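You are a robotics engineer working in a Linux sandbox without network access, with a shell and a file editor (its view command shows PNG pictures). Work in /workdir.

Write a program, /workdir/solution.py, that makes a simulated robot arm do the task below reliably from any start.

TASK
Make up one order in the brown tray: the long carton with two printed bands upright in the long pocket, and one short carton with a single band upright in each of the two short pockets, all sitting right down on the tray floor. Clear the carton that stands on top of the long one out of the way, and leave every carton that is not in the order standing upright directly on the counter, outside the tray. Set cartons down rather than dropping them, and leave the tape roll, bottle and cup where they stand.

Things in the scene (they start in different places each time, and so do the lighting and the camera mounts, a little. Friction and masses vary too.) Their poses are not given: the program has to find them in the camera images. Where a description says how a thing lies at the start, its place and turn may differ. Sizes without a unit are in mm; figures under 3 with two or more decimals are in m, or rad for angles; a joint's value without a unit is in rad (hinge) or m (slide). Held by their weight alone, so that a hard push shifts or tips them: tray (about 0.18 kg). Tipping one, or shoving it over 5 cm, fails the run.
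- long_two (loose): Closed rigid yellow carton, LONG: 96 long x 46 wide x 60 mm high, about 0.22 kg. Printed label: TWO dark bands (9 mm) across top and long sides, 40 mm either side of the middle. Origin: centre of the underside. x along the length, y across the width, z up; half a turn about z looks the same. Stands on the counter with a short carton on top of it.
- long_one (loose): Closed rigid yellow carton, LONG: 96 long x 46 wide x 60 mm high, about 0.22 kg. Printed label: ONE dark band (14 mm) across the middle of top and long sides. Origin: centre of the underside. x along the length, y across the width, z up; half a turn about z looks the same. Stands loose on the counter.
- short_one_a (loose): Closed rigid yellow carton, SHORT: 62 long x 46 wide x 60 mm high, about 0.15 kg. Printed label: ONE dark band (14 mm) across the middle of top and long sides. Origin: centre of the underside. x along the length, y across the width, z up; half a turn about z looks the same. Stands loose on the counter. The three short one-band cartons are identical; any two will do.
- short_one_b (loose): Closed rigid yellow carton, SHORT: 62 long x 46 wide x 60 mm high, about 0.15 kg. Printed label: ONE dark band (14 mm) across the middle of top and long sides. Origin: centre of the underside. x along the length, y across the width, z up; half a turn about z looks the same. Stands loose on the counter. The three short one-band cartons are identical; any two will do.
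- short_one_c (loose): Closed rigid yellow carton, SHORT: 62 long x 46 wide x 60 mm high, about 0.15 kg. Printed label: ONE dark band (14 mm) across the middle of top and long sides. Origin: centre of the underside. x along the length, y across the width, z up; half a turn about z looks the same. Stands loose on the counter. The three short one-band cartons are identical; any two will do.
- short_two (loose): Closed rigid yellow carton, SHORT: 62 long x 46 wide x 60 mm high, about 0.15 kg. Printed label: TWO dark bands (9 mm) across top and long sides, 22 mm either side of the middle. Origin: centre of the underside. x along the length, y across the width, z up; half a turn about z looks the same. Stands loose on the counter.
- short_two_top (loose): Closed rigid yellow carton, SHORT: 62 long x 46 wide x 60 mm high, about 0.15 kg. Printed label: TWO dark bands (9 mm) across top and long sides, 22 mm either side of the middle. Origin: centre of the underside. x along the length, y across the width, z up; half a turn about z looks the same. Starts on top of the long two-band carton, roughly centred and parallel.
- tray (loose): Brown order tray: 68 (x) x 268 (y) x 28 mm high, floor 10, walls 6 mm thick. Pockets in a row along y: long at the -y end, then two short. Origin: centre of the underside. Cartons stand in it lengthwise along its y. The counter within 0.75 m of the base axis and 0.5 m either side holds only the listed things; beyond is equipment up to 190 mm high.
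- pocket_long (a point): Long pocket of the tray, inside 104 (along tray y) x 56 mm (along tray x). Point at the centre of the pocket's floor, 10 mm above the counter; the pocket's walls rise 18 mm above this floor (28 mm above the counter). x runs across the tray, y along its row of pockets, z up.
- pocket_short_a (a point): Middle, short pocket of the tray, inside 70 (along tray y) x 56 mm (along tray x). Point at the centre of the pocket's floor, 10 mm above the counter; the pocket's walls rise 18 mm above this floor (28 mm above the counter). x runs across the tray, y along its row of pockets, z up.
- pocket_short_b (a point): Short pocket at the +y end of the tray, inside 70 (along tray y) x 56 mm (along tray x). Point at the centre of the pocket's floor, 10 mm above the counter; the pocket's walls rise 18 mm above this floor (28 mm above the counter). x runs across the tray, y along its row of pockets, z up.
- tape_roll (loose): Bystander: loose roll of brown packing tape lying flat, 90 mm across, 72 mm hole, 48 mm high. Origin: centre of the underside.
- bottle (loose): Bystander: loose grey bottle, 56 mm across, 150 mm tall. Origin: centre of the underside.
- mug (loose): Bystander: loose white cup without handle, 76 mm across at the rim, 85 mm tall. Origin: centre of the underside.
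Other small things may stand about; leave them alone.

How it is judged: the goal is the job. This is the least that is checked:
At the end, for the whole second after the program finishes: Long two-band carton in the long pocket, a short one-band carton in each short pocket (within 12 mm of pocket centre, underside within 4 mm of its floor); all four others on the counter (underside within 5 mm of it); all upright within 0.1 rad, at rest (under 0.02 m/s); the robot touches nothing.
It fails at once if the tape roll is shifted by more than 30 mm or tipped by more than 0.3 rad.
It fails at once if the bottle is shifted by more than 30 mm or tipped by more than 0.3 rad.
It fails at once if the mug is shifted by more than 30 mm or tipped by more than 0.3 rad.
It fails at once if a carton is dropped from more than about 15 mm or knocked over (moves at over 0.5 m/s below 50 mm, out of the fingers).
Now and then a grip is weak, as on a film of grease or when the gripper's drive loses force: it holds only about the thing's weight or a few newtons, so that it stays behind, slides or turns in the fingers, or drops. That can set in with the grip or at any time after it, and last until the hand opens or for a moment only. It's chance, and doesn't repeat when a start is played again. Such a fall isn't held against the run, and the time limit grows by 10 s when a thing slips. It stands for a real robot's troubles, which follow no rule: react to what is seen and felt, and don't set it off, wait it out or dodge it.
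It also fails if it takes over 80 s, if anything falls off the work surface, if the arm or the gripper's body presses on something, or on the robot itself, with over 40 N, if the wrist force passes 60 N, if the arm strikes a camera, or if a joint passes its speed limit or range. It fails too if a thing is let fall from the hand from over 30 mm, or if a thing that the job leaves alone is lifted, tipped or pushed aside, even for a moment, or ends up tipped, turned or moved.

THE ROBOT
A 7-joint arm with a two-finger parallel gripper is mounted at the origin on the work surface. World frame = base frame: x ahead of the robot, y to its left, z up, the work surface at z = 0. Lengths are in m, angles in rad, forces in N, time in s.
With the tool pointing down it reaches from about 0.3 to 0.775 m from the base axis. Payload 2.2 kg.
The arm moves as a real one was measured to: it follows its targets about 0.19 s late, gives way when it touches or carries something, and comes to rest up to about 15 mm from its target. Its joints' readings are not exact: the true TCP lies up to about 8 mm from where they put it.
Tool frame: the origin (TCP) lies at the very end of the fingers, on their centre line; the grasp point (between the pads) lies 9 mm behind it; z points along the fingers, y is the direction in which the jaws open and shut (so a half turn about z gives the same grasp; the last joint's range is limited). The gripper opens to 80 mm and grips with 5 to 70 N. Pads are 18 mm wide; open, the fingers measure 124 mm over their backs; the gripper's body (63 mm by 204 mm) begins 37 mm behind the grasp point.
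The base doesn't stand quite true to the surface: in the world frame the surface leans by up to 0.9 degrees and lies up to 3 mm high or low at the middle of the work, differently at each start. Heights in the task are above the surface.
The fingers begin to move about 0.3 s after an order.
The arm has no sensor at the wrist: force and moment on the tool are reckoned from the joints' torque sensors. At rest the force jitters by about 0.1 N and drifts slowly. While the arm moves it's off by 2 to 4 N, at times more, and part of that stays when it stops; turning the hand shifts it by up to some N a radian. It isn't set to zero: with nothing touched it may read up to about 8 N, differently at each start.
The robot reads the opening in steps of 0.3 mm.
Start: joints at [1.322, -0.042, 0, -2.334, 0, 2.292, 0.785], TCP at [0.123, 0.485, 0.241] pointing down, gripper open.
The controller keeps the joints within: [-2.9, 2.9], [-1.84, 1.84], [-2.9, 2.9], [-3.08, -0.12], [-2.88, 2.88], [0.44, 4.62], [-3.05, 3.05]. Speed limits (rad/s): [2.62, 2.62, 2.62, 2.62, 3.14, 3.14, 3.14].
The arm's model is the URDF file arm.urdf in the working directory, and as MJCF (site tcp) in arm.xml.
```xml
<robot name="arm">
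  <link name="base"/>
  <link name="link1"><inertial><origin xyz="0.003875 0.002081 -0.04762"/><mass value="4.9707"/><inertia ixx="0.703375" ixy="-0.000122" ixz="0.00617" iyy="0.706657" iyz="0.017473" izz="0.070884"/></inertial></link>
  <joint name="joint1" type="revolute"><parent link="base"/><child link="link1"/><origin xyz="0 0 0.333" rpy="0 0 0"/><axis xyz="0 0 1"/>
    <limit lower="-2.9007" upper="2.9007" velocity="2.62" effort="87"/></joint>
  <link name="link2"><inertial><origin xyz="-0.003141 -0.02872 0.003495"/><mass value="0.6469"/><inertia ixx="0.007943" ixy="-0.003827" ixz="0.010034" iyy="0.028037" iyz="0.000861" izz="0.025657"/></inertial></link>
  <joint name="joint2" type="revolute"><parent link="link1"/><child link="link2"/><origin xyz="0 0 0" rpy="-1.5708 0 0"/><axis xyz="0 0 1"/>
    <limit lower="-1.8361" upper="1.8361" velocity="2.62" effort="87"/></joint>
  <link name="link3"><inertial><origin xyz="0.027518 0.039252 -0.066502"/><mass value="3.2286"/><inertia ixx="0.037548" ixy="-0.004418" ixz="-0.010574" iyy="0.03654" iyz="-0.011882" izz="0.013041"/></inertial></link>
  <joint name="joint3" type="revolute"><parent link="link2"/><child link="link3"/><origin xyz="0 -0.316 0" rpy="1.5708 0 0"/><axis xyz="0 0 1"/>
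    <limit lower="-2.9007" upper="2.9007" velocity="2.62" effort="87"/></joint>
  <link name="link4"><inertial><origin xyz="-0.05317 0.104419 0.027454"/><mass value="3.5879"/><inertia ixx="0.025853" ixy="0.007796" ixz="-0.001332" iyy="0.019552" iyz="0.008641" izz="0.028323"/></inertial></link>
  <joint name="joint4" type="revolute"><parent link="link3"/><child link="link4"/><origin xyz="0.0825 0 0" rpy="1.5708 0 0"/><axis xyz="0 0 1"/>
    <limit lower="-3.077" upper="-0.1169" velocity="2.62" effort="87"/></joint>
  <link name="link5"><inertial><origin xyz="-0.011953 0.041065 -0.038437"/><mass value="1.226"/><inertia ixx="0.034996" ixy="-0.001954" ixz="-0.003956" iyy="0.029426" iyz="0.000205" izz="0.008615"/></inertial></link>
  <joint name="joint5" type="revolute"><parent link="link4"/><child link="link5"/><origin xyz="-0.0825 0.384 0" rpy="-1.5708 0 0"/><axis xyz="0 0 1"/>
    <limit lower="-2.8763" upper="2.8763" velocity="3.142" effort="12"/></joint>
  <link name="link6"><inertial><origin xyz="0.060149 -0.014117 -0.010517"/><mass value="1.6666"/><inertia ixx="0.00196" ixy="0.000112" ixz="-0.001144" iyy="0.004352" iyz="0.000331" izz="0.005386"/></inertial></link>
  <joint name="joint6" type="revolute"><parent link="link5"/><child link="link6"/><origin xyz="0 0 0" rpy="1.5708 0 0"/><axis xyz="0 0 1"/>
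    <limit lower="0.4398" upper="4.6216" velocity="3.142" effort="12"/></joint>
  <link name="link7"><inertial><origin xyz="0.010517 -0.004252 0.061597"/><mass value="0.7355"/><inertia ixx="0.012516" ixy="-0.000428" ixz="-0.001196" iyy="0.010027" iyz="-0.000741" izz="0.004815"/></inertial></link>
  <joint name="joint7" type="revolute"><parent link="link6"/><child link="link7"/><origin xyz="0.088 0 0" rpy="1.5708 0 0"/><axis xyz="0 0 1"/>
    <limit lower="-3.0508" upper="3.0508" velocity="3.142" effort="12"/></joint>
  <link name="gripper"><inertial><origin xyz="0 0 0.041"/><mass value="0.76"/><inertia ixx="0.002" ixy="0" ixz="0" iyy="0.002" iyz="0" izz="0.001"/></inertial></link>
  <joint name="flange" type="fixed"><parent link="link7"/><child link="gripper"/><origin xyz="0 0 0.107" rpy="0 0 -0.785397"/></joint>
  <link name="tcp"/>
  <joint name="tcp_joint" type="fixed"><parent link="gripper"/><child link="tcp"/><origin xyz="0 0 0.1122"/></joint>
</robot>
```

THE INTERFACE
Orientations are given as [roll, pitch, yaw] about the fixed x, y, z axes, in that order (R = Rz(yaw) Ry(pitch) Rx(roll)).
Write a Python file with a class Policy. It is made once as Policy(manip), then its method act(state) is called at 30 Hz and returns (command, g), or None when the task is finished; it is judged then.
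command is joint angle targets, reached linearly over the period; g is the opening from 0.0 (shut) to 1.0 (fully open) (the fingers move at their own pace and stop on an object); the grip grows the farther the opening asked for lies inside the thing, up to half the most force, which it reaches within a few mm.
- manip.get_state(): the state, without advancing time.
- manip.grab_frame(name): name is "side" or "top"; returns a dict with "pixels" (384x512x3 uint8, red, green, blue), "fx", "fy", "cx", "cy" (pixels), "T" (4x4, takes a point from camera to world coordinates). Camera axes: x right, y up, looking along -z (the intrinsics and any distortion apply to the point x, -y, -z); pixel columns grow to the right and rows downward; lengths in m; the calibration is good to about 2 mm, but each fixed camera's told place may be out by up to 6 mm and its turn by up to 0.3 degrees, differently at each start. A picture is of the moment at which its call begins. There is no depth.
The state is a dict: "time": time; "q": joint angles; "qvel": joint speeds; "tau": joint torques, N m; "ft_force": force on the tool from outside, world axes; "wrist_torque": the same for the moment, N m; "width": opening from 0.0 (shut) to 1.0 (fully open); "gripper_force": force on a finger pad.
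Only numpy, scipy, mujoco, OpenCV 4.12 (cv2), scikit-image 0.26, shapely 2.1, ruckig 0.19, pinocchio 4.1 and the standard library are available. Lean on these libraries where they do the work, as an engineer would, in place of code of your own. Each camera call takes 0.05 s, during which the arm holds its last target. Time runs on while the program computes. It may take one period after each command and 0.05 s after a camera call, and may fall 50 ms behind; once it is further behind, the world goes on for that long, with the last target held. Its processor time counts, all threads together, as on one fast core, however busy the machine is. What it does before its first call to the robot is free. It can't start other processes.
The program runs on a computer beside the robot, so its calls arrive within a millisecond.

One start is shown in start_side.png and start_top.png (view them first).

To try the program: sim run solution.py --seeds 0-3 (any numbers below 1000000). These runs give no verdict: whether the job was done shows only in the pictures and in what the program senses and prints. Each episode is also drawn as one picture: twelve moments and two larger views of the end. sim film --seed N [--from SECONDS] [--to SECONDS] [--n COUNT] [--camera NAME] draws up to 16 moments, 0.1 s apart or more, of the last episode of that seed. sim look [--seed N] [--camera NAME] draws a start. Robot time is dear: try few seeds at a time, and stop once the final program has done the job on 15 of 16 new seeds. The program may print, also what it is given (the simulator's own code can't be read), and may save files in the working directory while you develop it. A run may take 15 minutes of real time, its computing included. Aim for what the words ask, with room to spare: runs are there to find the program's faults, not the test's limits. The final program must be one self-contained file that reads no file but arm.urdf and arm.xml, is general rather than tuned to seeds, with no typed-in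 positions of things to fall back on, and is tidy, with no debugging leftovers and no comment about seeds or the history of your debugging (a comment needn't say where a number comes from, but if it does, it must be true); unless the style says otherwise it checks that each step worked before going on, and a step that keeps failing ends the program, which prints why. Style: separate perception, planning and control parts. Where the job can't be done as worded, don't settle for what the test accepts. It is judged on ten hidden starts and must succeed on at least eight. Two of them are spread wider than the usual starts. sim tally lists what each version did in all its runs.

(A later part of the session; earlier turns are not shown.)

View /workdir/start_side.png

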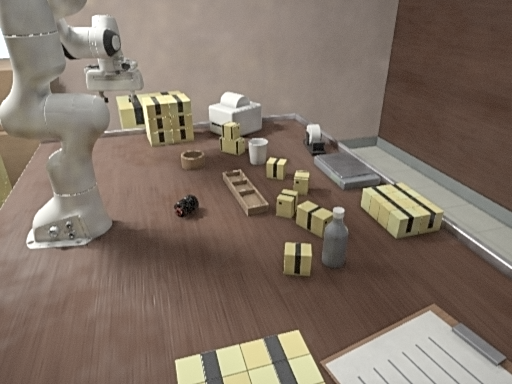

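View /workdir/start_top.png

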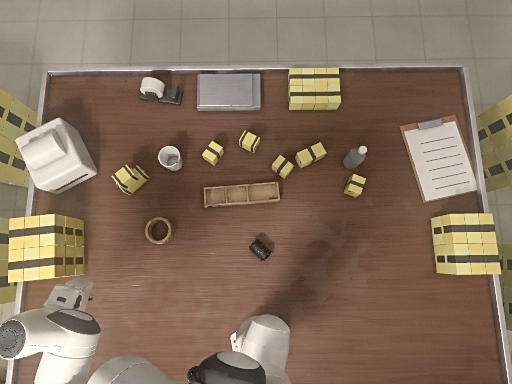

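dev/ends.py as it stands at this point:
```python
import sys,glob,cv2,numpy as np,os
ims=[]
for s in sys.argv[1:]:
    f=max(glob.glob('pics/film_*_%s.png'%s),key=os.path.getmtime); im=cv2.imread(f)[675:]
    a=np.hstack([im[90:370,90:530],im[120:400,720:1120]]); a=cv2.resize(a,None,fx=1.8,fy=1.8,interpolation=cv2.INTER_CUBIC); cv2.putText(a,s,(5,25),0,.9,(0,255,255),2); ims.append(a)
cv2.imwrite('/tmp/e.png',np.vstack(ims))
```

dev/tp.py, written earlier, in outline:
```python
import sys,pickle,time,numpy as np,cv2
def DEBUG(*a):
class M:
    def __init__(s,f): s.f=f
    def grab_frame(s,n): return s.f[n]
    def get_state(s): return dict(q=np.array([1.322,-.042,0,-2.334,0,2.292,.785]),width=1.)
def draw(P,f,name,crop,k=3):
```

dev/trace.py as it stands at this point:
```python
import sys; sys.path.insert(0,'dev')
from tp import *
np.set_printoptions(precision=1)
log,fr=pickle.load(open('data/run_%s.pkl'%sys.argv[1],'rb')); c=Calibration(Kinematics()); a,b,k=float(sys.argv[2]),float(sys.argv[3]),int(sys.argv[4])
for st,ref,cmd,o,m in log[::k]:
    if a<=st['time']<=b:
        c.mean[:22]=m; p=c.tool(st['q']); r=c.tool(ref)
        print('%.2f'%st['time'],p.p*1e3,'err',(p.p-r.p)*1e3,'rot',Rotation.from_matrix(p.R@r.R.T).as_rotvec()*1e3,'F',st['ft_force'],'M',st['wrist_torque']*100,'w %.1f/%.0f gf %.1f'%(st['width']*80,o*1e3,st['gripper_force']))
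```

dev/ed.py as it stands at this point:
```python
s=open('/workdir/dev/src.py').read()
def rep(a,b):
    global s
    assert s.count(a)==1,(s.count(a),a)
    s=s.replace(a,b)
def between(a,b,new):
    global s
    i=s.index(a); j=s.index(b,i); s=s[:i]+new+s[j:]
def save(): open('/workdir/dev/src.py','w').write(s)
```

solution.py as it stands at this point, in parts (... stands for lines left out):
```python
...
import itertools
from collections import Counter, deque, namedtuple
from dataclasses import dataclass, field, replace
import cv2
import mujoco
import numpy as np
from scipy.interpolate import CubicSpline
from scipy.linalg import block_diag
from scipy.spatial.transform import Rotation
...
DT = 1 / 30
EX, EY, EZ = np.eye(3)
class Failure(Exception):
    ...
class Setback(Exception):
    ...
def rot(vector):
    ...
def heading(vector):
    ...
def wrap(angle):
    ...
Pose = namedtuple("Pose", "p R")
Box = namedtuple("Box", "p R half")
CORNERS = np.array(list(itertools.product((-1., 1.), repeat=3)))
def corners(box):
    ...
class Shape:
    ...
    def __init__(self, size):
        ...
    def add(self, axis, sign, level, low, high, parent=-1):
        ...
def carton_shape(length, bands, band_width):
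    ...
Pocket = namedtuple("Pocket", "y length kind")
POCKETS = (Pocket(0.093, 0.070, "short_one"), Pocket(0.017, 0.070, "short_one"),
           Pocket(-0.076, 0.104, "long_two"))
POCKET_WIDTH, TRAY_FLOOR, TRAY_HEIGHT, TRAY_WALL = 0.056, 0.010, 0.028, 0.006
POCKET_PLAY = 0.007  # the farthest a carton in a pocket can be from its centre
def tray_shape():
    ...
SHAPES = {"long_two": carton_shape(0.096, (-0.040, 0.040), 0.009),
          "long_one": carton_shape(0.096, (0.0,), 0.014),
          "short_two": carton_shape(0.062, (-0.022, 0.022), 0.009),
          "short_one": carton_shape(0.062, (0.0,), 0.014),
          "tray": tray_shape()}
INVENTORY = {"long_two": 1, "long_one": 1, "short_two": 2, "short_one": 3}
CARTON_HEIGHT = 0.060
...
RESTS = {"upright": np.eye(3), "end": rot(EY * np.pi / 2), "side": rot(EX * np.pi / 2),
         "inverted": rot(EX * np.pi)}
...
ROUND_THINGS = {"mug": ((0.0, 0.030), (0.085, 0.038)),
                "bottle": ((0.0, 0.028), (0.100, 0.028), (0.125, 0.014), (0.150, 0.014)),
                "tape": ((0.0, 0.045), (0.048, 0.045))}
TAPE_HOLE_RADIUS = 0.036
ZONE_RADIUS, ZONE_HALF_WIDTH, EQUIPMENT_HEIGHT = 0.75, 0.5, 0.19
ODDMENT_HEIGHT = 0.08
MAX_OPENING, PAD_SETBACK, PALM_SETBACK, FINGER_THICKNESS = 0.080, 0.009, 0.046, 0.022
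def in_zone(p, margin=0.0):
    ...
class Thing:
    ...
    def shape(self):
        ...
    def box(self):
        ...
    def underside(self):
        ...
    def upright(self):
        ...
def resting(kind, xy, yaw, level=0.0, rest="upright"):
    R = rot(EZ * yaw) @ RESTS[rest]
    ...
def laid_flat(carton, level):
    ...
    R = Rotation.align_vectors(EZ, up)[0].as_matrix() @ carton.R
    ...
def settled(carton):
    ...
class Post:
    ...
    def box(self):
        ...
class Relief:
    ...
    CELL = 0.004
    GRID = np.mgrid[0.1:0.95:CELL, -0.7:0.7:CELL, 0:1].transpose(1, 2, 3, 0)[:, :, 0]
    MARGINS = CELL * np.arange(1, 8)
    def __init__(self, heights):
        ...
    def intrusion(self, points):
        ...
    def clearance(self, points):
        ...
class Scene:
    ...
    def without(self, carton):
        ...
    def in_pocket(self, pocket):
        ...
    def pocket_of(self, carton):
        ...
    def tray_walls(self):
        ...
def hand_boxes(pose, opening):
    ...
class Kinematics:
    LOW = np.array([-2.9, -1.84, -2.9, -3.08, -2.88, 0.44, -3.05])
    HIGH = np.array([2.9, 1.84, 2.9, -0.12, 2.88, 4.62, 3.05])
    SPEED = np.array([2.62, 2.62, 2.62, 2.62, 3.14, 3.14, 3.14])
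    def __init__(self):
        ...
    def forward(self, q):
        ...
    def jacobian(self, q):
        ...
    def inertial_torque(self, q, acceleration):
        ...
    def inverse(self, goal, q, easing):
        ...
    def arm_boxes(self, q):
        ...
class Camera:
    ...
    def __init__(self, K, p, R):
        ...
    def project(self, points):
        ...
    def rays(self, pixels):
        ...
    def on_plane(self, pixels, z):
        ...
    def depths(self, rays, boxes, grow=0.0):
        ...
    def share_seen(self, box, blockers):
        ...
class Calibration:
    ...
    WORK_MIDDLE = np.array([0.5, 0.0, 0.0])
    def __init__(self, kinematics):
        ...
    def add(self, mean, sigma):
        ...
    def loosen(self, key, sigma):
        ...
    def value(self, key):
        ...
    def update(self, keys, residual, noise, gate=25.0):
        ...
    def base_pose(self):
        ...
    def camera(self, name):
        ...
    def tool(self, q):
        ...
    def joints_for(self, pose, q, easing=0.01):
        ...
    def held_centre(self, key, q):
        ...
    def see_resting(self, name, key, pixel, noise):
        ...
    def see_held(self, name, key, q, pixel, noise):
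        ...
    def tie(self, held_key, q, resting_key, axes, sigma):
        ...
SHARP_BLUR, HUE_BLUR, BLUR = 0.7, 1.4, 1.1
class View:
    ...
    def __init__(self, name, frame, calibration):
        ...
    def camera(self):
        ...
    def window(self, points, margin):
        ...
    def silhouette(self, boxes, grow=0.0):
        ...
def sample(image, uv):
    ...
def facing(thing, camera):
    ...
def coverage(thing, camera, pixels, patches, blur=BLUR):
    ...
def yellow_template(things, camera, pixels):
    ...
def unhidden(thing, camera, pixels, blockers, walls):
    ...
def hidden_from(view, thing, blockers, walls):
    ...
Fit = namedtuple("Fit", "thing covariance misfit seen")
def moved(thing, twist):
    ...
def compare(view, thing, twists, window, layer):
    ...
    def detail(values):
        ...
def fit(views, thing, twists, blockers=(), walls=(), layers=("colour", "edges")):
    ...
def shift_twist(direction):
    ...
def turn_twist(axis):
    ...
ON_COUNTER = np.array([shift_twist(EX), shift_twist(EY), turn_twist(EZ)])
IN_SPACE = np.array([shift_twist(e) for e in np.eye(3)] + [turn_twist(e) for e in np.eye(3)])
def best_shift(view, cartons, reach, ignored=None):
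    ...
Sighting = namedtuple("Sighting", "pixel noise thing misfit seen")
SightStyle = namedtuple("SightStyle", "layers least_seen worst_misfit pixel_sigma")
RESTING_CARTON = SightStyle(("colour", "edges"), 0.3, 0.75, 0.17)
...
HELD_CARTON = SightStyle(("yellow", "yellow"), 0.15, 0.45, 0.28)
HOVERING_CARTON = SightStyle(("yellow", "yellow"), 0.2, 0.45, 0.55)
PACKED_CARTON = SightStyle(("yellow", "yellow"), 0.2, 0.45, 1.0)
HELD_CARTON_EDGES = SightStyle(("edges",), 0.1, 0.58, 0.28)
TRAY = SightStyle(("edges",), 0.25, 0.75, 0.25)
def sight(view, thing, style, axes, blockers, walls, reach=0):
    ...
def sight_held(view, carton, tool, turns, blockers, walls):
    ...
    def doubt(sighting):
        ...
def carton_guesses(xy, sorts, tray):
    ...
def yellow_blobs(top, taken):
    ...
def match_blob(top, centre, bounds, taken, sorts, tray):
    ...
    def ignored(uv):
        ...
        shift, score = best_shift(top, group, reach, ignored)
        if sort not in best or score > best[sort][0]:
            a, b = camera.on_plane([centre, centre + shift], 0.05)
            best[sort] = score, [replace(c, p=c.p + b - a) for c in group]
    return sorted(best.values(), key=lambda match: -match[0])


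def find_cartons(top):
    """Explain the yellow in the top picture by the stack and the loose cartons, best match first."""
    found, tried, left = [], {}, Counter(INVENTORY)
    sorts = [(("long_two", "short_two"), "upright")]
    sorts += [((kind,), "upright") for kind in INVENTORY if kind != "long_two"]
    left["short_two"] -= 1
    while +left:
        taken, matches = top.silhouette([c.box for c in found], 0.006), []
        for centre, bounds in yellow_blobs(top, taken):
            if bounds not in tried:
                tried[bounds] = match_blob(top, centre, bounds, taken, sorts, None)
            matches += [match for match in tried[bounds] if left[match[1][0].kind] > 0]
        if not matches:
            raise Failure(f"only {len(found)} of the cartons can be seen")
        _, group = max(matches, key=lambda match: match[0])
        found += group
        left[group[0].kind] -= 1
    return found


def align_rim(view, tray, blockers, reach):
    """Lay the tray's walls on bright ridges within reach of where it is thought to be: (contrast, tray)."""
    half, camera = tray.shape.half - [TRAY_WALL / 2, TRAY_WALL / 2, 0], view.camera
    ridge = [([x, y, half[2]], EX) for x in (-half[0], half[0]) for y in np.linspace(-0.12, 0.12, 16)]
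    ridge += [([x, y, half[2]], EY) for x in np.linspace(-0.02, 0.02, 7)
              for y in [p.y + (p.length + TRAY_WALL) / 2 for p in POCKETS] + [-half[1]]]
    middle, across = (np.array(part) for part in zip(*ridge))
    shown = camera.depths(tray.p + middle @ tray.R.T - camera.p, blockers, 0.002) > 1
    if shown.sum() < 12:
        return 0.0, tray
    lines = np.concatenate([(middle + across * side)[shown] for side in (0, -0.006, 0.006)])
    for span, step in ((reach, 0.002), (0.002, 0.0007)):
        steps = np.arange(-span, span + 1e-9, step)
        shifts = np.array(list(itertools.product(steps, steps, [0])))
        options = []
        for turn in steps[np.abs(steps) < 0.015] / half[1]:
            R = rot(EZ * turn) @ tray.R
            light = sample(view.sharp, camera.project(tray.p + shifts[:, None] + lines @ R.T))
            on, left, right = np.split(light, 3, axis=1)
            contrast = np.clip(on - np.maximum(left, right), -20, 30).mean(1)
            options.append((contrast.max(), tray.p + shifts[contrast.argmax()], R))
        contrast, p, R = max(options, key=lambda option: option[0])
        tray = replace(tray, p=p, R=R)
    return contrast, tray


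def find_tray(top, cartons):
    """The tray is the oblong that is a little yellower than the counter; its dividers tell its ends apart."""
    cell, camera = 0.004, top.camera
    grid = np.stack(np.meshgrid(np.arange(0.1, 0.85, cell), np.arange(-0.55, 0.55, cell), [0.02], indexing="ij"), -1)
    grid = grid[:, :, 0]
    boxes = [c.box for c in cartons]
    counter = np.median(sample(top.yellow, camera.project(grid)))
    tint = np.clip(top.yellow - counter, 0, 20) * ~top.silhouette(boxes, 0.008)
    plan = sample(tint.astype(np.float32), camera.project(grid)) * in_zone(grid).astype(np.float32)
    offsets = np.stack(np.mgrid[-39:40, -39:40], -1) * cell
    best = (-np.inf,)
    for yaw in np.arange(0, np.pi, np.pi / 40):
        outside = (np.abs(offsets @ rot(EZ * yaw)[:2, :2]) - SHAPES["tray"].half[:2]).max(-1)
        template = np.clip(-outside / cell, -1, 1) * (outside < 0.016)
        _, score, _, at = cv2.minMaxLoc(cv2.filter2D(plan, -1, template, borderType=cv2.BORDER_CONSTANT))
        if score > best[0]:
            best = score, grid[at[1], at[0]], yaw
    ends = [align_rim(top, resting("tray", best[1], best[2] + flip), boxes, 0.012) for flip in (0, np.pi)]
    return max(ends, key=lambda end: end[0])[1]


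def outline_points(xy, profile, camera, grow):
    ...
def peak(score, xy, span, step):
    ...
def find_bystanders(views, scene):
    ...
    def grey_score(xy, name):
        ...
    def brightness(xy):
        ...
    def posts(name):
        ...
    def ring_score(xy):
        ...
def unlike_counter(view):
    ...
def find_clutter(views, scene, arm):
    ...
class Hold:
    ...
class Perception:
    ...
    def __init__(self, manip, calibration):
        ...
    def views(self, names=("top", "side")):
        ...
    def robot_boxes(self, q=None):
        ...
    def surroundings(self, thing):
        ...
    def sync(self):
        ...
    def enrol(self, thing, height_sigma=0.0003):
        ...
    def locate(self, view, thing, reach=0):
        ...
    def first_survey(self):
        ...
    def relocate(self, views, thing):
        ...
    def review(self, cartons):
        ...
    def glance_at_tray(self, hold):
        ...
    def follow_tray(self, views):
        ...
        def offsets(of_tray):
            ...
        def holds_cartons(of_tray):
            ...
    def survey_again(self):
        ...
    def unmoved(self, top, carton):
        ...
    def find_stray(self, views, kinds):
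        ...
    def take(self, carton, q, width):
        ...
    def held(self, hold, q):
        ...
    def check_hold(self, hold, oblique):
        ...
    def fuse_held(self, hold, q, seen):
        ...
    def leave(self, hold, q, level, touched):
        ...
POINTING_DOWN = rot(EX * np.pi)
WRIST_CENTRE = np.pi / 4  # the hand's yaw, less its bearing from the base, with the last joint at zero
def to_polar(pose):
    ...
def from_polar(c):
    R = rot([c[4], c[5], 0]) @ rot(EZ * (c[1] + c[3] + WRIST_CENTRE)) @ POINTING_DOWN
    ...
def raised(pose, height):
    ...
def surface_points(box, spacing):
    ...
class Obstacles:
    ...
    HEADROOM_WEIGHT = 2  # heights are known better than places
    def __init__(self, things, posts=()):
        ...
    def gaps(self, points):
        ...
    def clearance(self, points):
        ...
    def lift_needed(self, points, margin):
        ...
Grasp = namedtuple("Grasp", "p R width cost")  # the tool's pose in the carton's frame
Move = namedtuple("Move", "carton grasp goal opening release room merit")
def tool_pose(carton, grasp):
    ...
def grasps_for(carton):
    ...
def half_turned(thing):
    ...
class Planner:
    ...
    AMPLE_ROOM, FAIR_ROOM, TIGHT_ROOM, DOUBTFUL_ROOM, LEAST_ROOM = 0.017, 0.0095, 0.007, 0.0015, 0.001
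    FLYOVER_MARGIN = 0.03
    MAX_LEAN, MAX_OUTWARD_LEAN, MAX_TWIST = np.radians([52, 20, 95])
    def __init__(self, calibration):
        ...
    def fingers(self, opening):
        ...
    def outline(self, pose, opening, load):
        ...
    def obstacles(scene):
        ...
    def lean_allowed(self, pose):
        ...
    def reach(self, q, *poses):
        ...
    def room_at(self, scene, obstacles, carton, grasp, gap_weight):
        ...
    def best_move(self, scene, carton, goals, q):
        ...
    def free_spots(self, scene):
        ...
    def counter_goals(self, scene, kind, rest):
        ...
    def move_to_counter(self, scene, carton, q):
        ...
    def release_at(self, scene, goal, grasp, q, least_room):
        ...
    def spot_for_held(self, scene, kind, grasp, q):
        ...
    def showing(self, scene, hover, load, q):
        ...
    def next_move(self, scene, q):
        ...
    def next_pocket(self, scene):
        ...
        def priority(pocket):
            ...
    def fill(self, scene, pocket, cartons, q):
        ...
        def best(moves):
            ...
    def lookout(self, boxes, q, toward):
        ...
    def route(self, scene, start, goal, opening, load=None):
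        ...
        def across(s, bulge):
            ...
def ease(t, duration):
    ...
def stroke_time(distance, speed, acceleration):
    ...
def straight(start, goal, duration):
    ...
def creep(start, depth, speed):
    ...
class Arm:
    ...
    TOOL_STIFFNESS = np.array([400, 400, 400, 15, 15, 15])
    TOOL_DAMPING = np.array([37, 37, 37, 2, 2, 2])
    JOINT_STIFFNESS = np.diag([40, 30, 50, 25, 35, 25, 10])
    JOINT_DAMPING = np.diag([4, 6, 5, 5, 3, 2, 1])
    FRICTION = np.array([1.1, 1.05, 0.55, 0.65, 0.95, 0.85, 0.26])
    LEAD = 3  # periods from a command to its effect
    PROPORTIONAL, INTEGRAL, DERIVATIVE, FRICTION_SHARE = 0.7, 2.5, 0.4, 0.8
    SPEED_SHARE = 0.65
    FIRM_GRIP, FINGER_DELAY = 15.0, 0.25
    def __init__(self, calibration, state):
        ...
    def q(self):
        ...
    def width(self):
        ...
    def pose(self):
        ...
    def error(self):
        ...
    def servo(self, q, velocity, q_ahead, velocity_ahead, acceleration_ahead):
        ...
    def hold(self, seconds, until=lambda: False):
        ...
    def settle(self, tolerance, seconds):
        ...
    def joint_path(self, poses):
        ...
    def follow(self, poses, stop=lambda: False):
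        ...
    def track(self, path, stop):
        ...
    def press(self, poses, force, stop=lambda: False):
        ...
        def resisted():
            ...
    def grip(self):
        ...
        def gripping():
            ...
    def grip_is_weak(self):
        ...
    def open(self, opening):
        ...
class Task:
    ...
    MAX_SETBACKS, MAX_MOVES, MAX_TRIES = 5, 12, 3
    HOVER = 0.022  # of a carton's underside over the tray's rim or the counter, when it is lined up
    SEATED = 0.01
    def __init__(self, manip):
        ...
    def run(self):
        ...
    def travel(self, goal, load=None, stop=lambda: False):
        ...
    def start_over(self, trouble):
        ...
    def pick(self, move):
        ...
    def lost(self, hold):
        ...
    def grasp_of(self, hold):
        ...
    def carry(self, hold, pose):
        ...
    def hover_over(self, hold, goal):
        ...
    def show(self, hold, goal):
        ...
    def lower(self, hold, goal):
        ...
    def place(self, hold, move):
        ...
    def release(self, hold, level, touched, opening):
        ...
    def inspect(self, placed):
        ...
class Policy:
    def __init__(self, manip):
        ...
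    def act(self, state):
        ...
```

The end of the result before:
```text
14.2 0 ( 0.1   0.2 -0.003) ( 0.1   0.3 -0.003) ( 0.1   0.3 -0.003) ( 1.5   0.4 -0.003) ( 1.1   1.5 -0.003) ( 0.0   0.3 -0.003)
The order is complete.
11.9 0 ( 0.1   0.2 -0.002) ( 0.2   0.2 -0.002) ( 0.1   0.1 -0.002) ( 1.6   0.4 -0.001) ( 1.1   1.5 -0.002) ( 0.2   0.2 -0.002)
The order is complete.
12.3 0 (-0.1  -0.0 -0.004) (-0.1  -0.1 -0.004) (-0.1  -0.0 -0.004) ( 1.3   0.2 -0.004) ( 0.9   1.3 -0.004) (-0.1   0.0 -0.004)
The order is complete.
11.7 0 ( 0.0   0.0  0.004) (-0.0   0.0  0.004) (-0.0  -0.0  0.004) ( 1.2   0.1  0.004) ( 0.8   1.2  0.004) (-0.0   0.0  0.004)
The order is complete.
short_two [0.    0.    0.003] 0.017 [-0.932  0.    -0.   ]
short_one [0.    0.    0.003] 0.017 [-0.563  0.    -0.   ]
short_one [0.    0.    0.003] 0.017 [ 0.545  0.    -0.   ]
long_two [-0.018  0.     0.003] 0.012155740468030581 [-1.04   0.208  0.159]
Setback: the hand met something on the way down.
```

```bash
cd /workdir && md5sum solution.py; sim run solution.py --seeds 110-113 | grep -v drawn; python dev/ends.py 110 111 112 113
```

View /tmp/e.png

```text
9908ff068ea6cb9f8bb3650ab367998b  solution.py
seed 110: ran (52.72 s, 1.15 s of it while the program computed)
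  peaks (forces smoothed over 0.04 s; joint_speed as a share of its limit): {'wrist_N': 12.61, 'joint_speed': 0.61}
  printed:
    The grip is weak; gripping again.
    The order is complete.
seed 111: ran (49.27 s, 1.33 s of it while the program computed)
  peaks (forces smoothed over 0.04 s; joint_speed as a share of its limit): {'wrist_N': 9.96, 'joint_speed': 0.61}
  printed:
    The order is complete.
seed 112: ran (12.21 s, 1.74 s of it while the program computed)
  peaks (forces smoothed over 0.04 s; joint_speed as a share of its limit): {'wrist_N': 3.98, 'joint_speed': 0.57}
  printed:
    Setback: the fingers did not shut squarely on the carton.
    Stopped: a carton is lost: short_two.
seed 113: ran (53.72 s, 1.77 s of it while the program computed)
  peaks (forces smoothed over 0.04 s; joint_speed as a share of its limit): {'wrist_N': 9.34, 'joint_speed': 0.64}
  printed:
    The carton has slipped in the fingers; allowing for that.
    The carton met the tray's rim; lining it up again.
    The carton has slipped in the fingers; allowing for that.
    The order is complete.
4 run
```

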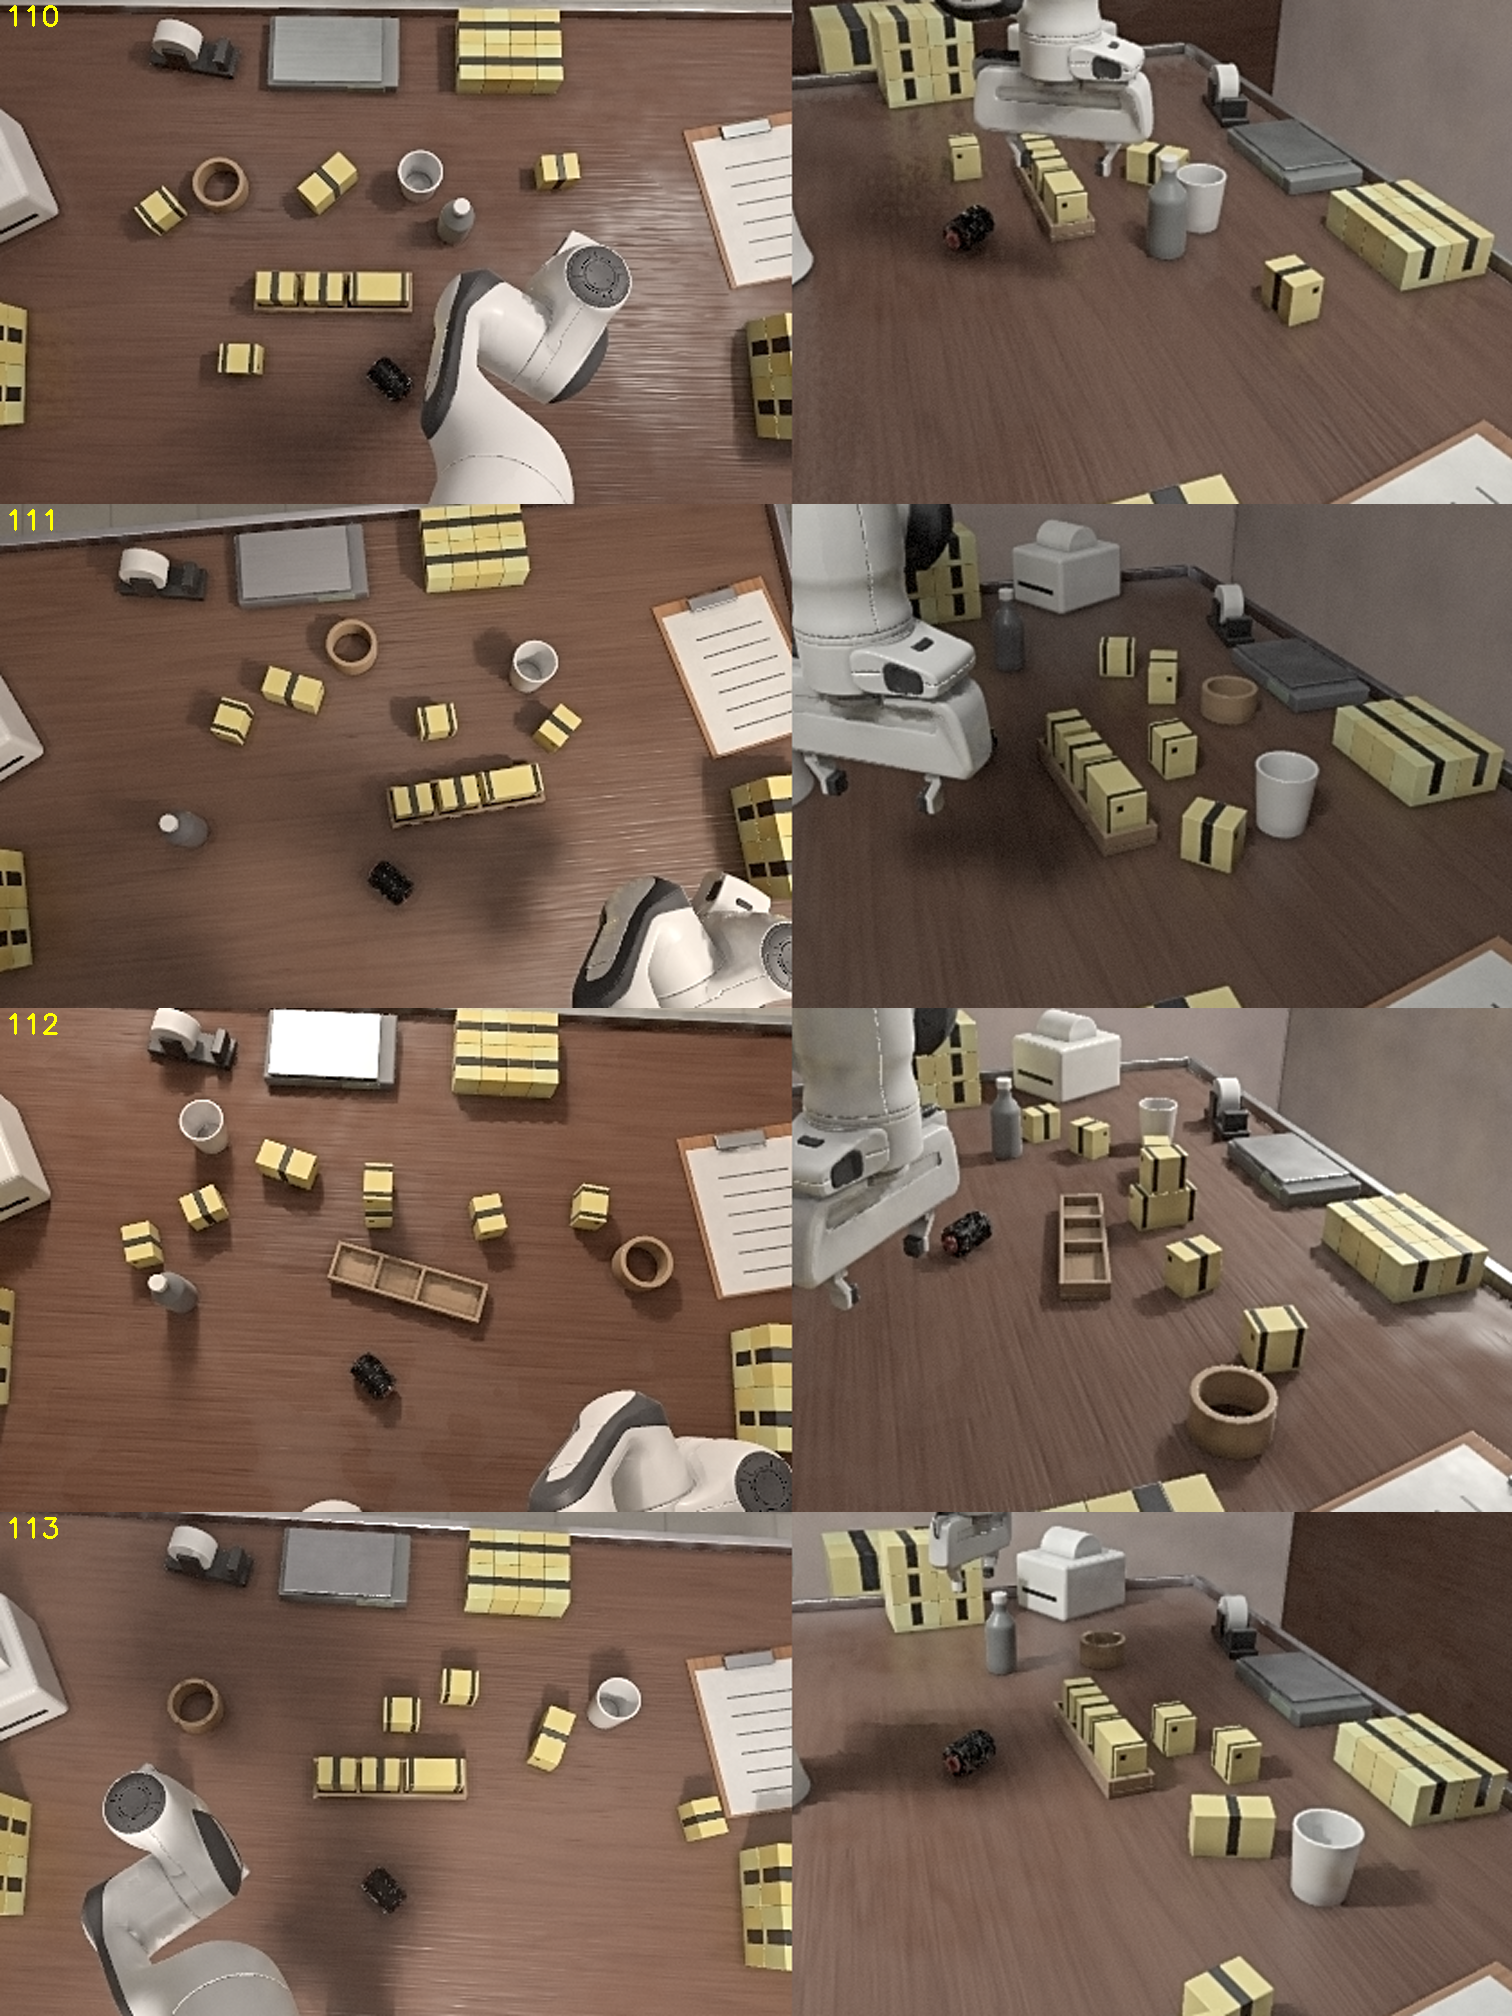

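```bash
cd /workdir && export OMP_NUM_THREADS=1; sim run dev/dbg.py --seeds 112 | grep -v drawn; f=$(ls -t data/run*.txt|head -1); cut -c1-150 $f | head -70; ls dev; grep -l looks.pkl dev/*.py; sim look --help | head -20
```

```text
seed 112: ran (11.68 s, 1.22 s of it while the program computed)
  peaks (forces smoothed over 0.04 s; joint_speed as a share of its limit): {'wrist_N': 4.01, 'joint_speed': 0.57}
  printed:
    7.3 Setback: the fingers did not shut squarely on the carton.
    9.6 Stopped: a carton is lost: short_two.
    data/run_0.2193
1 run
0.0   found ['long_one'] [0.651 0.167 0.03 ] 0.9688231945037842
0.0   found ['short_one'] [0.565 0.308 0.03 ] 0.9489889144897461
0.0   found ['short_two'] [0.617 0.006 0.03 ] 0.946040689945221
0.0   found ['short_one'] [0.491 0.407 0.03 ] 0.9432417154312134
0.0   found ['short_one'] [ 0.575 -0.19   0.03 ] 0.942535400390625
0.0   found ['long_two', 'short_two'] [ 0.584 -0.352  0.03 ] 0.7348890900611877
0.0   tray [np.float32(15.2), np.float32(20.7)]
0.0   sight top long_one seen 0.98 misfit 0.21
0.0    upd [ 0.001 -0.002] chi 2.290465952145455e-07 sd [0.172 0.172]
0.0   sight top short_one seen 0.97 misfit 0.21
0.0    upd [-0.005 -0.003] chi 1.099615311987e-06 sd [0.172 0.173]
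0.0   sight top short_two seen 1.00 misfit 0.58
0.0    upd [-0.005  0.005] chi 1.505542650802483e-06 sd [0.206 0.18 ]
0.0   sight top short_one seen 0.98 misfit 0.23
0.0    upd [-0.002 -0.   ] chi 1.0477369915935027e-07 sd [0.174 0.172]
0.0   sight top short_one seen 0.98 misfit 0.22
0.0    upd [-0.001  0.001] chi 6.418254792776184e-08 sd [0.174 0.172]
0.0   sight top short_two seen 0.67 misfit 0.44
0.0    upd [0.23  0.196] chi 0.002537418492773272 sd [0.196 0.177]
0.0   sight top tray seen 1.00 misfit 0.43
0.0    upd [-0.031 -0.269] chi 0.0023355787572824018 sd [0.253 0.251]
0.0    upd [-2. -2.] chi 1.062595220048613 sd [2. 2.]
0.0   grey [np.float32(0.48), np.float32(1.68)]
0.0   sight side long_one seen 0.50 misfit 0.69
0.0    upd [-2.638 -1.814] chi 5.5989325579735 sd [0.27  0.219]
0.0   sight side short_one seen 0.91 misfit 0.38
0.0    upd [1.815 0.407] chi 18.700964410950423 sd [0.185 0.176]
0.0   sight side short_two seen 0.89 misfit 0.66
0.0    upd [ 1.98  -0.182] chi 20.688793446335143 sd [0.185 0.231]
0.0   sight side short_one seen 0.78 misfit 0.35
0.0    upd [ 0.539 -0.205] chi 2.8479620879254455 sd [0.197 0.178]
0.0   sight side short_one seen 0.94 misfit 0.41
0.0    upd [0.377 1.205] chi 5.051093388128068 sd [0.18  0.175]
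0.0   sight side short_two seen 0.65 misfit 1.00
0.0   sight side tray seen 1.00 misfit 0.38
0.0    upd [-0.179 -0.987] chi 6.010299107128993 sd [0.252 0.251]
0.0 MOVE short_two [ 0.58  -0.351  0.09 ] -> [0.42 0.16 0.03] room 0.0170 merit 0.0170 0.08 0.08 [0.    0.    0.003]
7.3 PRINT Setback: the fingers did not shut squarely on the carton.
9.6   sight top long_one seen 0.97 misfit 0.31
9.6   sight top short_one seen 0.98 misfit 0.27
9.6   sight top short_two seen 0.57 misfit 0.42
9.6   sight top short_one seen 0.88 misfit 0.33
9.6   sight top short_one seen 0.98 misfit 0.33
9.6   sight top short_two seen 0.69 misfit 0.52
9.6   sight top short_two seen 0.69 misfit 0.52
9.6    option short_two [0.619 0.002 0.033] [-0.004 -0.077  0.997] [0.97480309009552, 0.8814660310745239] 0.7085817305209628
9.6    option short_two [0.619 0.002 0.033] [-0.004  0.077 -0.997] [0.8716513514518738, 0.8444850444793701] 0.7085817305209628
9.6    option short_two [ 0.6   -0.369  0.032] [0.033 0.019 0.999] [0.9346910715103149, 0.9156922101974487] 0.38928274498100995
9.6    option short_two [ 0.6   -0.369  0.032] [ 0.033 -0.019 -0.999] [0.8744884729385376, 0.8940283060073853] 0.38928274498100995
9.6    option short_two [ 0.602 -0.367  0.036] [-0.04   0.992 -0.117] [0.899257242679596, 0.7461034059524536] 0.677491744924986
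9.6    option short_two [ 0.602 -0.367  0.036] [-0.04  -0.992  0.117] [0.8925763368606567, 0.8884208798408508] 0.677491744924986
9.6    option short_two [ 0.6   -0.368  0.032] [-0.992 -0.074  0.105] [0.8759739398956299, 0.709879457950592] 0.8572162254821837
9.6    option short_two [ 0.6   -0.368  0.032] [-0.992  0.074 -0.105] [0.8706163763999939, 0.7206248044967651] 0.8572162254821837
9.6   stray short_two [ 0.6   -0.369  0.03 ] [-0. -0.  1.]
9.6   sight top short_two seen 0.98 misfit 0.38
9.6    upd [-0.083 -0.1  ] chi 0.0005349301869999439 sd [0.18  0.173]
9.6   sight side short_two seen 0.88 misfit 0.38
9.6    upd [-0.121  0.622] chi 2.3925715230293627 sd [0.174 0.175]
9.6    option short_two [0.62  0.002 0.033] [-0.005 -0.075  0.997] [0.9747378826141357, 0.8810759782791138] 0.7109599237778612
9.6    option short_two [0.62  0.002 0.033] [-0.005  0.075 -0.997] [0.8721580505371094, 0.8417697548866272] 0.7109599237778612
9.6    option long_two [0.602 0.003 0.034] [-0.004 -0.072  0.997] [0.9734472632408142, 0.9001263380050659] 0.7042827433698525
9.6    option long_two [0.602 0.003 0.034] [-0.004  0.072 -0.997] [0.8881974816322327, 0.8604089617729187] 0.7042827433698525
9.6    option short_two [ 0.628 -0.001  0.02 ] [0.076 0.996 0.039] [0.9094874262809753, 0.6191480159759521] 0.8838910368521578
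9.6    option short_two [ 0.628 -0.001  0.02 ] [ 0.076 -0.996 -0.039] [0.9065974950790405, 0.5876237154006958] 0.8838910368521578
9.6    option long_two [ 0.611 -0.003  0.019] [0.124 0.989 0.077] [0.8813609480857849, 0.7425926327705383] 0.8944432633361488
9.6    option long_two [ 0.611 -0.003  0.019] [ 0.124 -0.989 -0.077] [0.8764855861663818, 0.6447597742080688] 0.8944432633361488
9.6   stray long_two [0.602 0.003 0.03 ] [-0.  0.  1.]
9.6   sight top long_two seen 0.45 misfit 0.44
9.6    upd [0.225 0.364] chi 0.006382074124282802 sd [0.208 0.179]
9.6   sight side long_two seen 0.41 misfit 0.61
an.py
armsim.py
build.py
cons.py
ctl.py
dbg.py
dyn.py
ed.py
ends.py
feat.py
frames.py
grab.py
ident.py
ident2.py
mk_drop.py
pitch.py
plan.py
reg.py
replay.py
src.py
src_v1.py
summ.sh
ta.py
tb.py
tc.py
tp.py
trace.py
turn.py
yel.py
zoom.py
zoomt.py
dev/feat.py
dev/reg.py
dev/tp.py
usage: sim look [-h] [--seed SEED] [--camera CAMERA]

options:
  -h, --help       show this help message and exit
  --seed SEED
  --camera CAMERA
```

```bash
cd /workdir && cat dev/reg.py dev/feat.py; ls data | head -30; ls pics | grep look | head -5; time sim look --seed 200
```

```text
import cv2,numpy as np,pickle,sys,glob
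from scipy.optimize import least_squares
from scipy.spatial.transform import Rotation as Rot
log,fr=pickle.load(open('data/dyn.pkl','rb')); ref=fr[0][1]
F=np.diag([1,-1,-1.]); out={}
real=[pickle.load(open(f,'rb'))[1] for f in glob.glob('data/start_*.pkl')]+[ref]
def pre(im,s):
    f=im.astype('f4')+8; g=np.log(f[...,1]/f[...,0])+.25*np.log(f[...,1]); return cv2.GaussianBlur(g,(0,0),s)-cv2.GaussianBlur(g,(0,0),4*s)
for c in ('top','side'):
    r=ref[c]; K=np.array([[r['fx'],0,r['cx']],[0,r['fy'],r['cy']],[0,0,1]]); T=r['T']
    p0=np.mgrid[:384,:512][::-1].reshape(2,-1).T
    ray=(T[:3,:3]@F@np.linalg.inv(K)@np.c_[p0,np.ones(len(p0))].T).T; X=T[:3,3]+ray*((.04-T[2,3])/ray[:,2])[:,None]
    ok=(ray[:,2]<0)&(X[:,0]<1.15)&(X[:,0]>-.2)&(abs(X[:,1])<1.3 if c=='side' else abs(X[:,1])<1.)
    ok&=~((np.hypot(X[:,0],X[:,1])<.8)&(abs(X[:,1])<.55)&(X[:,0]>.2))
    mask=ok.reshape(384,512).astype('u1'); idx=np.flatnonzero(ok)[::97]
    for s in range(60):
        im=cv2.imread(f'data/look/{c}_{s}.png')[:,:,::-1].copy(); H=np.eye(3,dtype='f4')
        try:
            for sg,mode in ((12,1),(6,1),(3,3),(1.5,3)):
                W=H[:2].copy() if mode==1 else H
                cc,W=cv2.findTransformECC(pre(im,sg),pre(r['pixels'],sg),W,mode,(3,30,1e-5),mask,1); H[:len(W)]=W
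        except cv2.error: print('fail',c,s); continue
        B=cv2.perspectiveTransform(p0[idx][None].astype('f4'),np.linalg.inv(H))[0]
        def mk(x): T2=T.copy(); T2[:3,:3]=Rot.from_rotvec(x[:3]).as_matrix()@T[:3,:3]; T2[:3,3]+=x[3:]; return T2
        def res(x):
            T2=mk(x); P=(X[idx]-T2[:3,3])@T2[:3,:3]@F@K.T; return np.r_[(P[:,:2]/P[:,2:]-B).ravel(),x[3:]*200]
        T2=mk(least_squares(res,np.zeros(6)).x)
        rr=[x[c] for x in real if abs(x[c]['pixels'].astype(int)-im).mean()<4]
        if rr: print(c,s,round(cc,2),(T2[:3,3]-rr[0]['T'][:3,3]).round(3),np.degrees(Rot.from_matrix(T2[:3,:3]@rr[0]['T'][:3,:3].T).as_rotvec()).round(2)); T2=rr[0]['T']
        elif cc<.6: print('low',c,s,cc)
        out.setdefault(s,{})[c]=dict(r,pixels=im,T=T2)
pickle.dump(out,open('data/looks.pkl','wb'))
im=ref['top']['pixels'].astype(int)
np.set_printoptions(linewidth=220)
print(im[175,120:162].T); print(im[195:228,285].T)
import cv2,numpy as np,pickle
L=pickle.load(open('data/looks.pkl','rb')); rows=[]
for s in (0,6,7,9,13,22):
    im=L[s]['top']['pixels'][100:290,80:420]; f=im.astype('f4'); R,G,B=f.transpose(2,0,1)
    y=(G-B-.6*(R-G))/60; s_=(R-B)/(R+10); h=(G-B)/(R-B+8)
    g=lambda a:np.dstack([np.clip(a*255,0,255).astype('u1')]*3)
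    rows.append(np.hstack([im[...,::-1],g(y),g(s_*2),g((R-G)/(R+10)*3)]))
cv2.imwrite('/tmp/a.png',cv2.resize(np.vstack(rows),None,fx=1.45,fy=1.45,interpolation=cv2.INTER_NEAREST))
dyn.pkl
look
looks.pkl
run_0.2146.pkl
run_0.2146.sights
run_0.2146.txt
run_0.2193.pkl
run_0.2193.sights
run_0.2193.txt
run_0.2216.pkl
run_0.2216.sights
run_0.2216.txt
run_0.2240.pkl
run_0.2240.sights
run_0.2240.txt
run_0.2246.pkl
run_0.2246.sights
run_0.2246.txt
run_0.2254.pkl
run_0.2254.sights
run_0.2254.txt
run_0.2264.pkl
run_0.2264.sights
run_0.2264.txt
run_0.2324.pkl
run_0.2324.txt
run_0.2345.pkl
run_0.2345.txt
run_0.2367.pkl
run_0.2367.txt
look_1.png
look_10.png
look_11.png
look_12.png
look_13.png
picture: /workdir/pics/look_134.png

real	0m5.520s
user	0m0.074s
sys	0m0.030s
```

```bash
cd /workdir && export OMP_NUM_THREADS=1; (for s in $(seq 200 339); do for c in top side; do p=$(sim look --seed $s --camera $c | sed 's/picture: //'); mv $p data/look/${c}_$s.png; done; done) > /tmp/look.log 2>&1 &
python - <<'E'
import pickle
L=pickle.load(open('data/looks.pkl','rb'))
for r in ('0.2193','0.2684'):
    log,fr=pickle.load(open('data/run_%s.pkl'%r,'rb')); L[len(L)]={'top':fr[0][2],'side':fr[1][2]}
pickle.dump(L,open('data/looks.pkl','wb')); print(len(L))
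import sys; sys.path.insert(0,'dev')
from ed import *
s=open('dev/src.py').read()
a=s.index("def find_cartons"); b=s.index("def align_rim")
rep(s[a:b],'''def find_cartons(top):
    """Explain the yellow in the top picture by the stack and the loose cartons.

    Part of the stack can pass for a loose carton, so several places for it are tried and the best whole is kept.
    """
    stack, tried = ("long_two", "short_two"), {}
    sorts = [(stack, "upright")] + [((kind,), "upright") for kind in INVENTORY if kind != "long_two"]

    def matches(found, kinds):
        taken, options = top.silhouette([c.box for c in found], 0.006), []
        for centre, bounds in yellow_blobs(top, taken):
            if bounds not in tried:
                tried[bounds] = match_blob(top, centre, bounds, taken, sorts, None)
            options += [match for match in tried[bounds] if match[1][0].kind in kinds]
        return sorted(options, key=lambda match: -match[0])

    wholes = []
    for total, found in matches([], ["long_two"])[:3]:
        while options := matches(found, Counter(INVENTORY) - Counter(c.kind for c in found)):
            total, found = total + options[0][0], found + options[0][1]
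        wholes.append((total, found))
    DEBUG('  wholes', [round(w[0], 2) for w in wholes])
    _, found = max(wholes, key=lambda whole: whole[0], default=(0, []))
    if len(found) < sum(INVENTORY.values()):
        raise Failure(f"only {len(found)} of the cartons can be seen")
    return found


''')
save()
E
cat > dev/audit.py <<'E'
import sys; sys.path.insert(0,'dev')
import tp
from tp import *
from multiprocessing import Pool
LOG=[]
tp.DEBUG=lambda *a:LOG.append(a)
def one(s):
    LOG.clear(); t=time.process_time()
    try: P=survey(s)
    except Failure as e: return '%d !!! %s'%(s,e)
    t=time.process_time()-t; g=lambda k:[l for l in LOG if l[0].strip()==k]
    w=sorted(g('wholes')[0][1])[::-1]; tr=g('tray')[0][1]; gr=g('grey')[0][1]
    mt=[float(l[3].split()[-1]) for l in g('sight') if l[1]=='top' and l[2]!='tray']; ms=[float(l[3].split()[-1]) for l in g('sight') if l[1]=='side' and l[2]!='tray']
    mtr=[float(l[3].split()[-1]) for l in g('sight') if l[2]=='tray']; chi=max(l[3] for l in g('upd'))
    flag=w[0]-w[1]<.05 or max(mt)>.36 or abs(tr[0]-tr[1])<1.5 or max(mtr)>.66 or abs(gr[0]-gr[1])<.3 or len(P.scene.posts)>6 or max(ms)>.75
    return '%d %s whole %.2f +%.2f top %.2f side %.2f tray %.1f %.1f m%s grey %.2f %.2f chi %.0f posts %d cpu %.1f'%(s,'???' if flag else '',w[0],w[0]-w[1],max(mt),max(ms),max(tr),min(tr),mtr,max(gr),min(gr),chi,len(P.scene.posts),t)
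for o in Pool(3).map(one,sorted(L)): print(o)
E
python dev/audit.py > /tmp/au.txt; grep -E '\?\?\?|!!!' /tmp/au.txt; tail -3 /tmp/au.txt
```

```text
68
26 ??? whole 5.70 +0.22 top 0.24 side 0.46 tray 10.7 8.2 m[0.56, 0.52] grey 1.25 1.03 chi 2 posts 6 cpu 2.7
60 ??? whole 5.64 +0.28 top 0.25 side 0.42 tray 14.5 13.2 m[0.48, 0.46] grey 1.53 0.79 chi 2 posts 6 cpu 3.1
63 ??? whole 5.56 +0.13 top 0.21 side 0.81 tray 16.5 12.8 m[0.4, 0.41] grey 1.71 0.33 chi 1 posts 6 cpu 2.9
65  whole 5.67 +0.17 top 0.24 side 0.48 tray 13.4 11.7 m[0.41, 0.38] grey 1.77 0.63 chi 2 posts 6 cpu 2.8
66  whole 5.65 +0.17 top 0.25 side 0.41 tray 20.7 15.2 m[0.43, 0.4] grey 1.74 0.46 chi 2 posts 6 cpu 2.6
67  whole 5.67 +0.18 top 0.25 side 0.44 tray 14.5 11.7 m[0.46, 0.43] grey 1.62 0.97 chi 1 posts 6 cpu 2.7
```

```bash
cd /workdir && export OMP_NUM_THREADS=1; cat > /tmp/t.py <<'E'
import sys; sys.path.insert(0,'dev')
from tp import *
o=[]
for s in sorted(L):
    P=survey(s); top=View('top',L[s]['top'],P.calibration); b=[c.box for c in P.scene.cartons]; r=[]
    for t in (P.scene.tray,half_turned(P.scene.tray)):
        c,t=align_rim(top,t,b,.012); f=fit([top],t,ON_COUNTER,b,layers=('edges',)); f2=fit([top],t,ON_COUNTER,b,layers=('colour',)); r.append((c,f.misfit,f2.misfit))
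    o.append(np.subtract(*r))
o=np.array(o); print(np.sort(o[:,0])[:6],np.sort(-o[:,1])[:6],np.sort(-o[:,2])[:6],np.median(o,0))
import cProfile,pstats; cProfile.run('survey(66)','/tmp/pr'); pstats.Stats('/tmp/pr').sort_stats('cumtime').print_stats(14)
E
python /tmp/t.py | cut -c1-140; ls data/look | wc -l
```

```text
[1.254 1.668 1.832 2.026 2.031 2.079] [0.035 0.037 0.047 0.053 0.056 0.059] [-0.038 -0.033 -0.033 -0.03  -0.029 -0.026] [ 3.333 -0.09  -0.00
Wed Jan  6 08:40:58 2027    /tmp/pr

         172805 function calls in 2.872 seconds

   Ordered by: cumulative time
   List reduced from 351 to 14 due to restriction <14>

   ncalls  tottime  percall  cumtime  percall filename:lineno(function)
        1    0.000    0.000    2.875    2.875 {built-in method builtins.exec}
        1    0.000    0.000    2.875    2.875 <string>:1(<module>)
        1    0.000    0.000    2.874    2.874 /workdir/dev/tp.py:25(survey)
        1    0.002    0.002    2.869    2.869 dev/src.py:989(first_survey)
        1    0.001    0.001    1.162    1.162 dev/src.py:739(find_cartons)
       19    0.001    0.000    1.160    0.061 dev/src.py:747(matches)
        6    0.007    0.001    1.047    0.175 dev/src.py:723(match_blob)
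      289    0.166    0.001    1.017    0.004 dev/src.py:620(best_shift)
       19    0.018    0.001    0.669    0.035 dev/src.py:585(fit)
       14    0.001    0.000    0.624    0.045 dev/src.py:969(locate)
       13    0.002    0.000    0.516    0.040 dev/src.py:651(sight)
       72    0.108    0.002    0.477    0.007 dev/src.py:542(compare)
      655    0.383    0.001    0.473    0.001 dev/src.py:488(coverage)
        1    0.020    0.020    0.413    0.413 dev/src.py:793(find_tray)


203
```

```bash
cd /workdir && export OMP_NUM_THREADS=1; python - <<'E'
import sys; sys.path.insert(0,'dev')
from ed import *
rep('''    ends = [align_rim(top, resting("tray", best[1], best[2] + flip), boxes, 0.012) for flip in (0, np.pi)]
''','''    ends = []
    for flip in (0, np.pi):
        contrast, tray = align_rim(top, resting("tray", best[1], best[2] + flip), boxes, 0.012)
        found = fit([top], tray, ON_COUNTER, boxes, layers=TRAY.layers)
        ends.append((contrast - 40 * (found.misfit if found else 1), tray))
''')
save()
E
while [ $(ls data/look | wc -l) -lt 400 ]; do sleep 20; done; sleep 3
sed -e "s/range(60)/range(200,340)/; s/out={}/out=pickle.load(open('data\/looks.pkl','rb'))/" dev/reg.py > dev/reg2.py; cp data/looks.pkl data/looks_old.pkl; python dev/reg2.py | grep -E "fail|low"; sed -i 's/abs(tr\[0\]-tr\[1\])<1.5/abs(tr[0]-tr[1])<2.5/' dev/audit.py; python - <<'E'
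import pickle
L=pickle.load(open('data/looks.pkl','rb')); L={k:v for k,v in L.items() if len(v)==2}; print(len(L)); pickle.dump(L,open('data/looks.pkl','wb'))
E
python dev/audit.py > /tmp/au.txt; grep -E '\?\?\?|!!!' /tmp/au.txt
```

```text
low side 224 0.5880126136420957
low side 228 0.5933199109829049
low side 230 0.596319751179264
low side 274 0.5928281243978878
low side 277 0.5434352093157652
low side 280 0.5714111252698388
low side 305 0.5875059173537734
low side 331 0.5853248809069697
low side 336 0.5947426180733993
208
26 ??? whole 5.70 +0.22 top 0.24 side 0.46 tray -11.7 -15.7 m[0.56, 0.52] grey 1.25 1.03 chi 2 posts 6 cpu 1.4
63 ??? whole 5.56 +0.13 top 0.21 side 0.81 tray 0.7 -7.1 m[0.4, 0.41] grey 1.71 0.33 chi 1 posts 6 cpu 1.7
202 ??? whole 5.66 +0.42 top 0.37 side 0.53 tray -4.8 -10.7 m[0.48, 0.43] grey 1.69 0.68 chi 2 posts 6 cpu 1.6
227 ??? whole 5.56 +0.16 top 0.21 side 0.79 tray -2.2 -9.1 m[0.48, 0.44] grey 1.89 0.59 chi 6 posts 6 cpu 1.6
271 ??? whole 5.67 +0.24 top 0.23 side 0.39 tray 0.6 -7.3 m[0.45, 0.4] grey 1.30 1.16 chi 3 posts 6 cpu 1.5
294 ??? whole 5.66 +0.19 top 0.23 side 0.47 tray -3.8 -9.5 m[0.5, 0.5] grey 1.23 1.10 chi 1 posts 6 cpu 1.6
```

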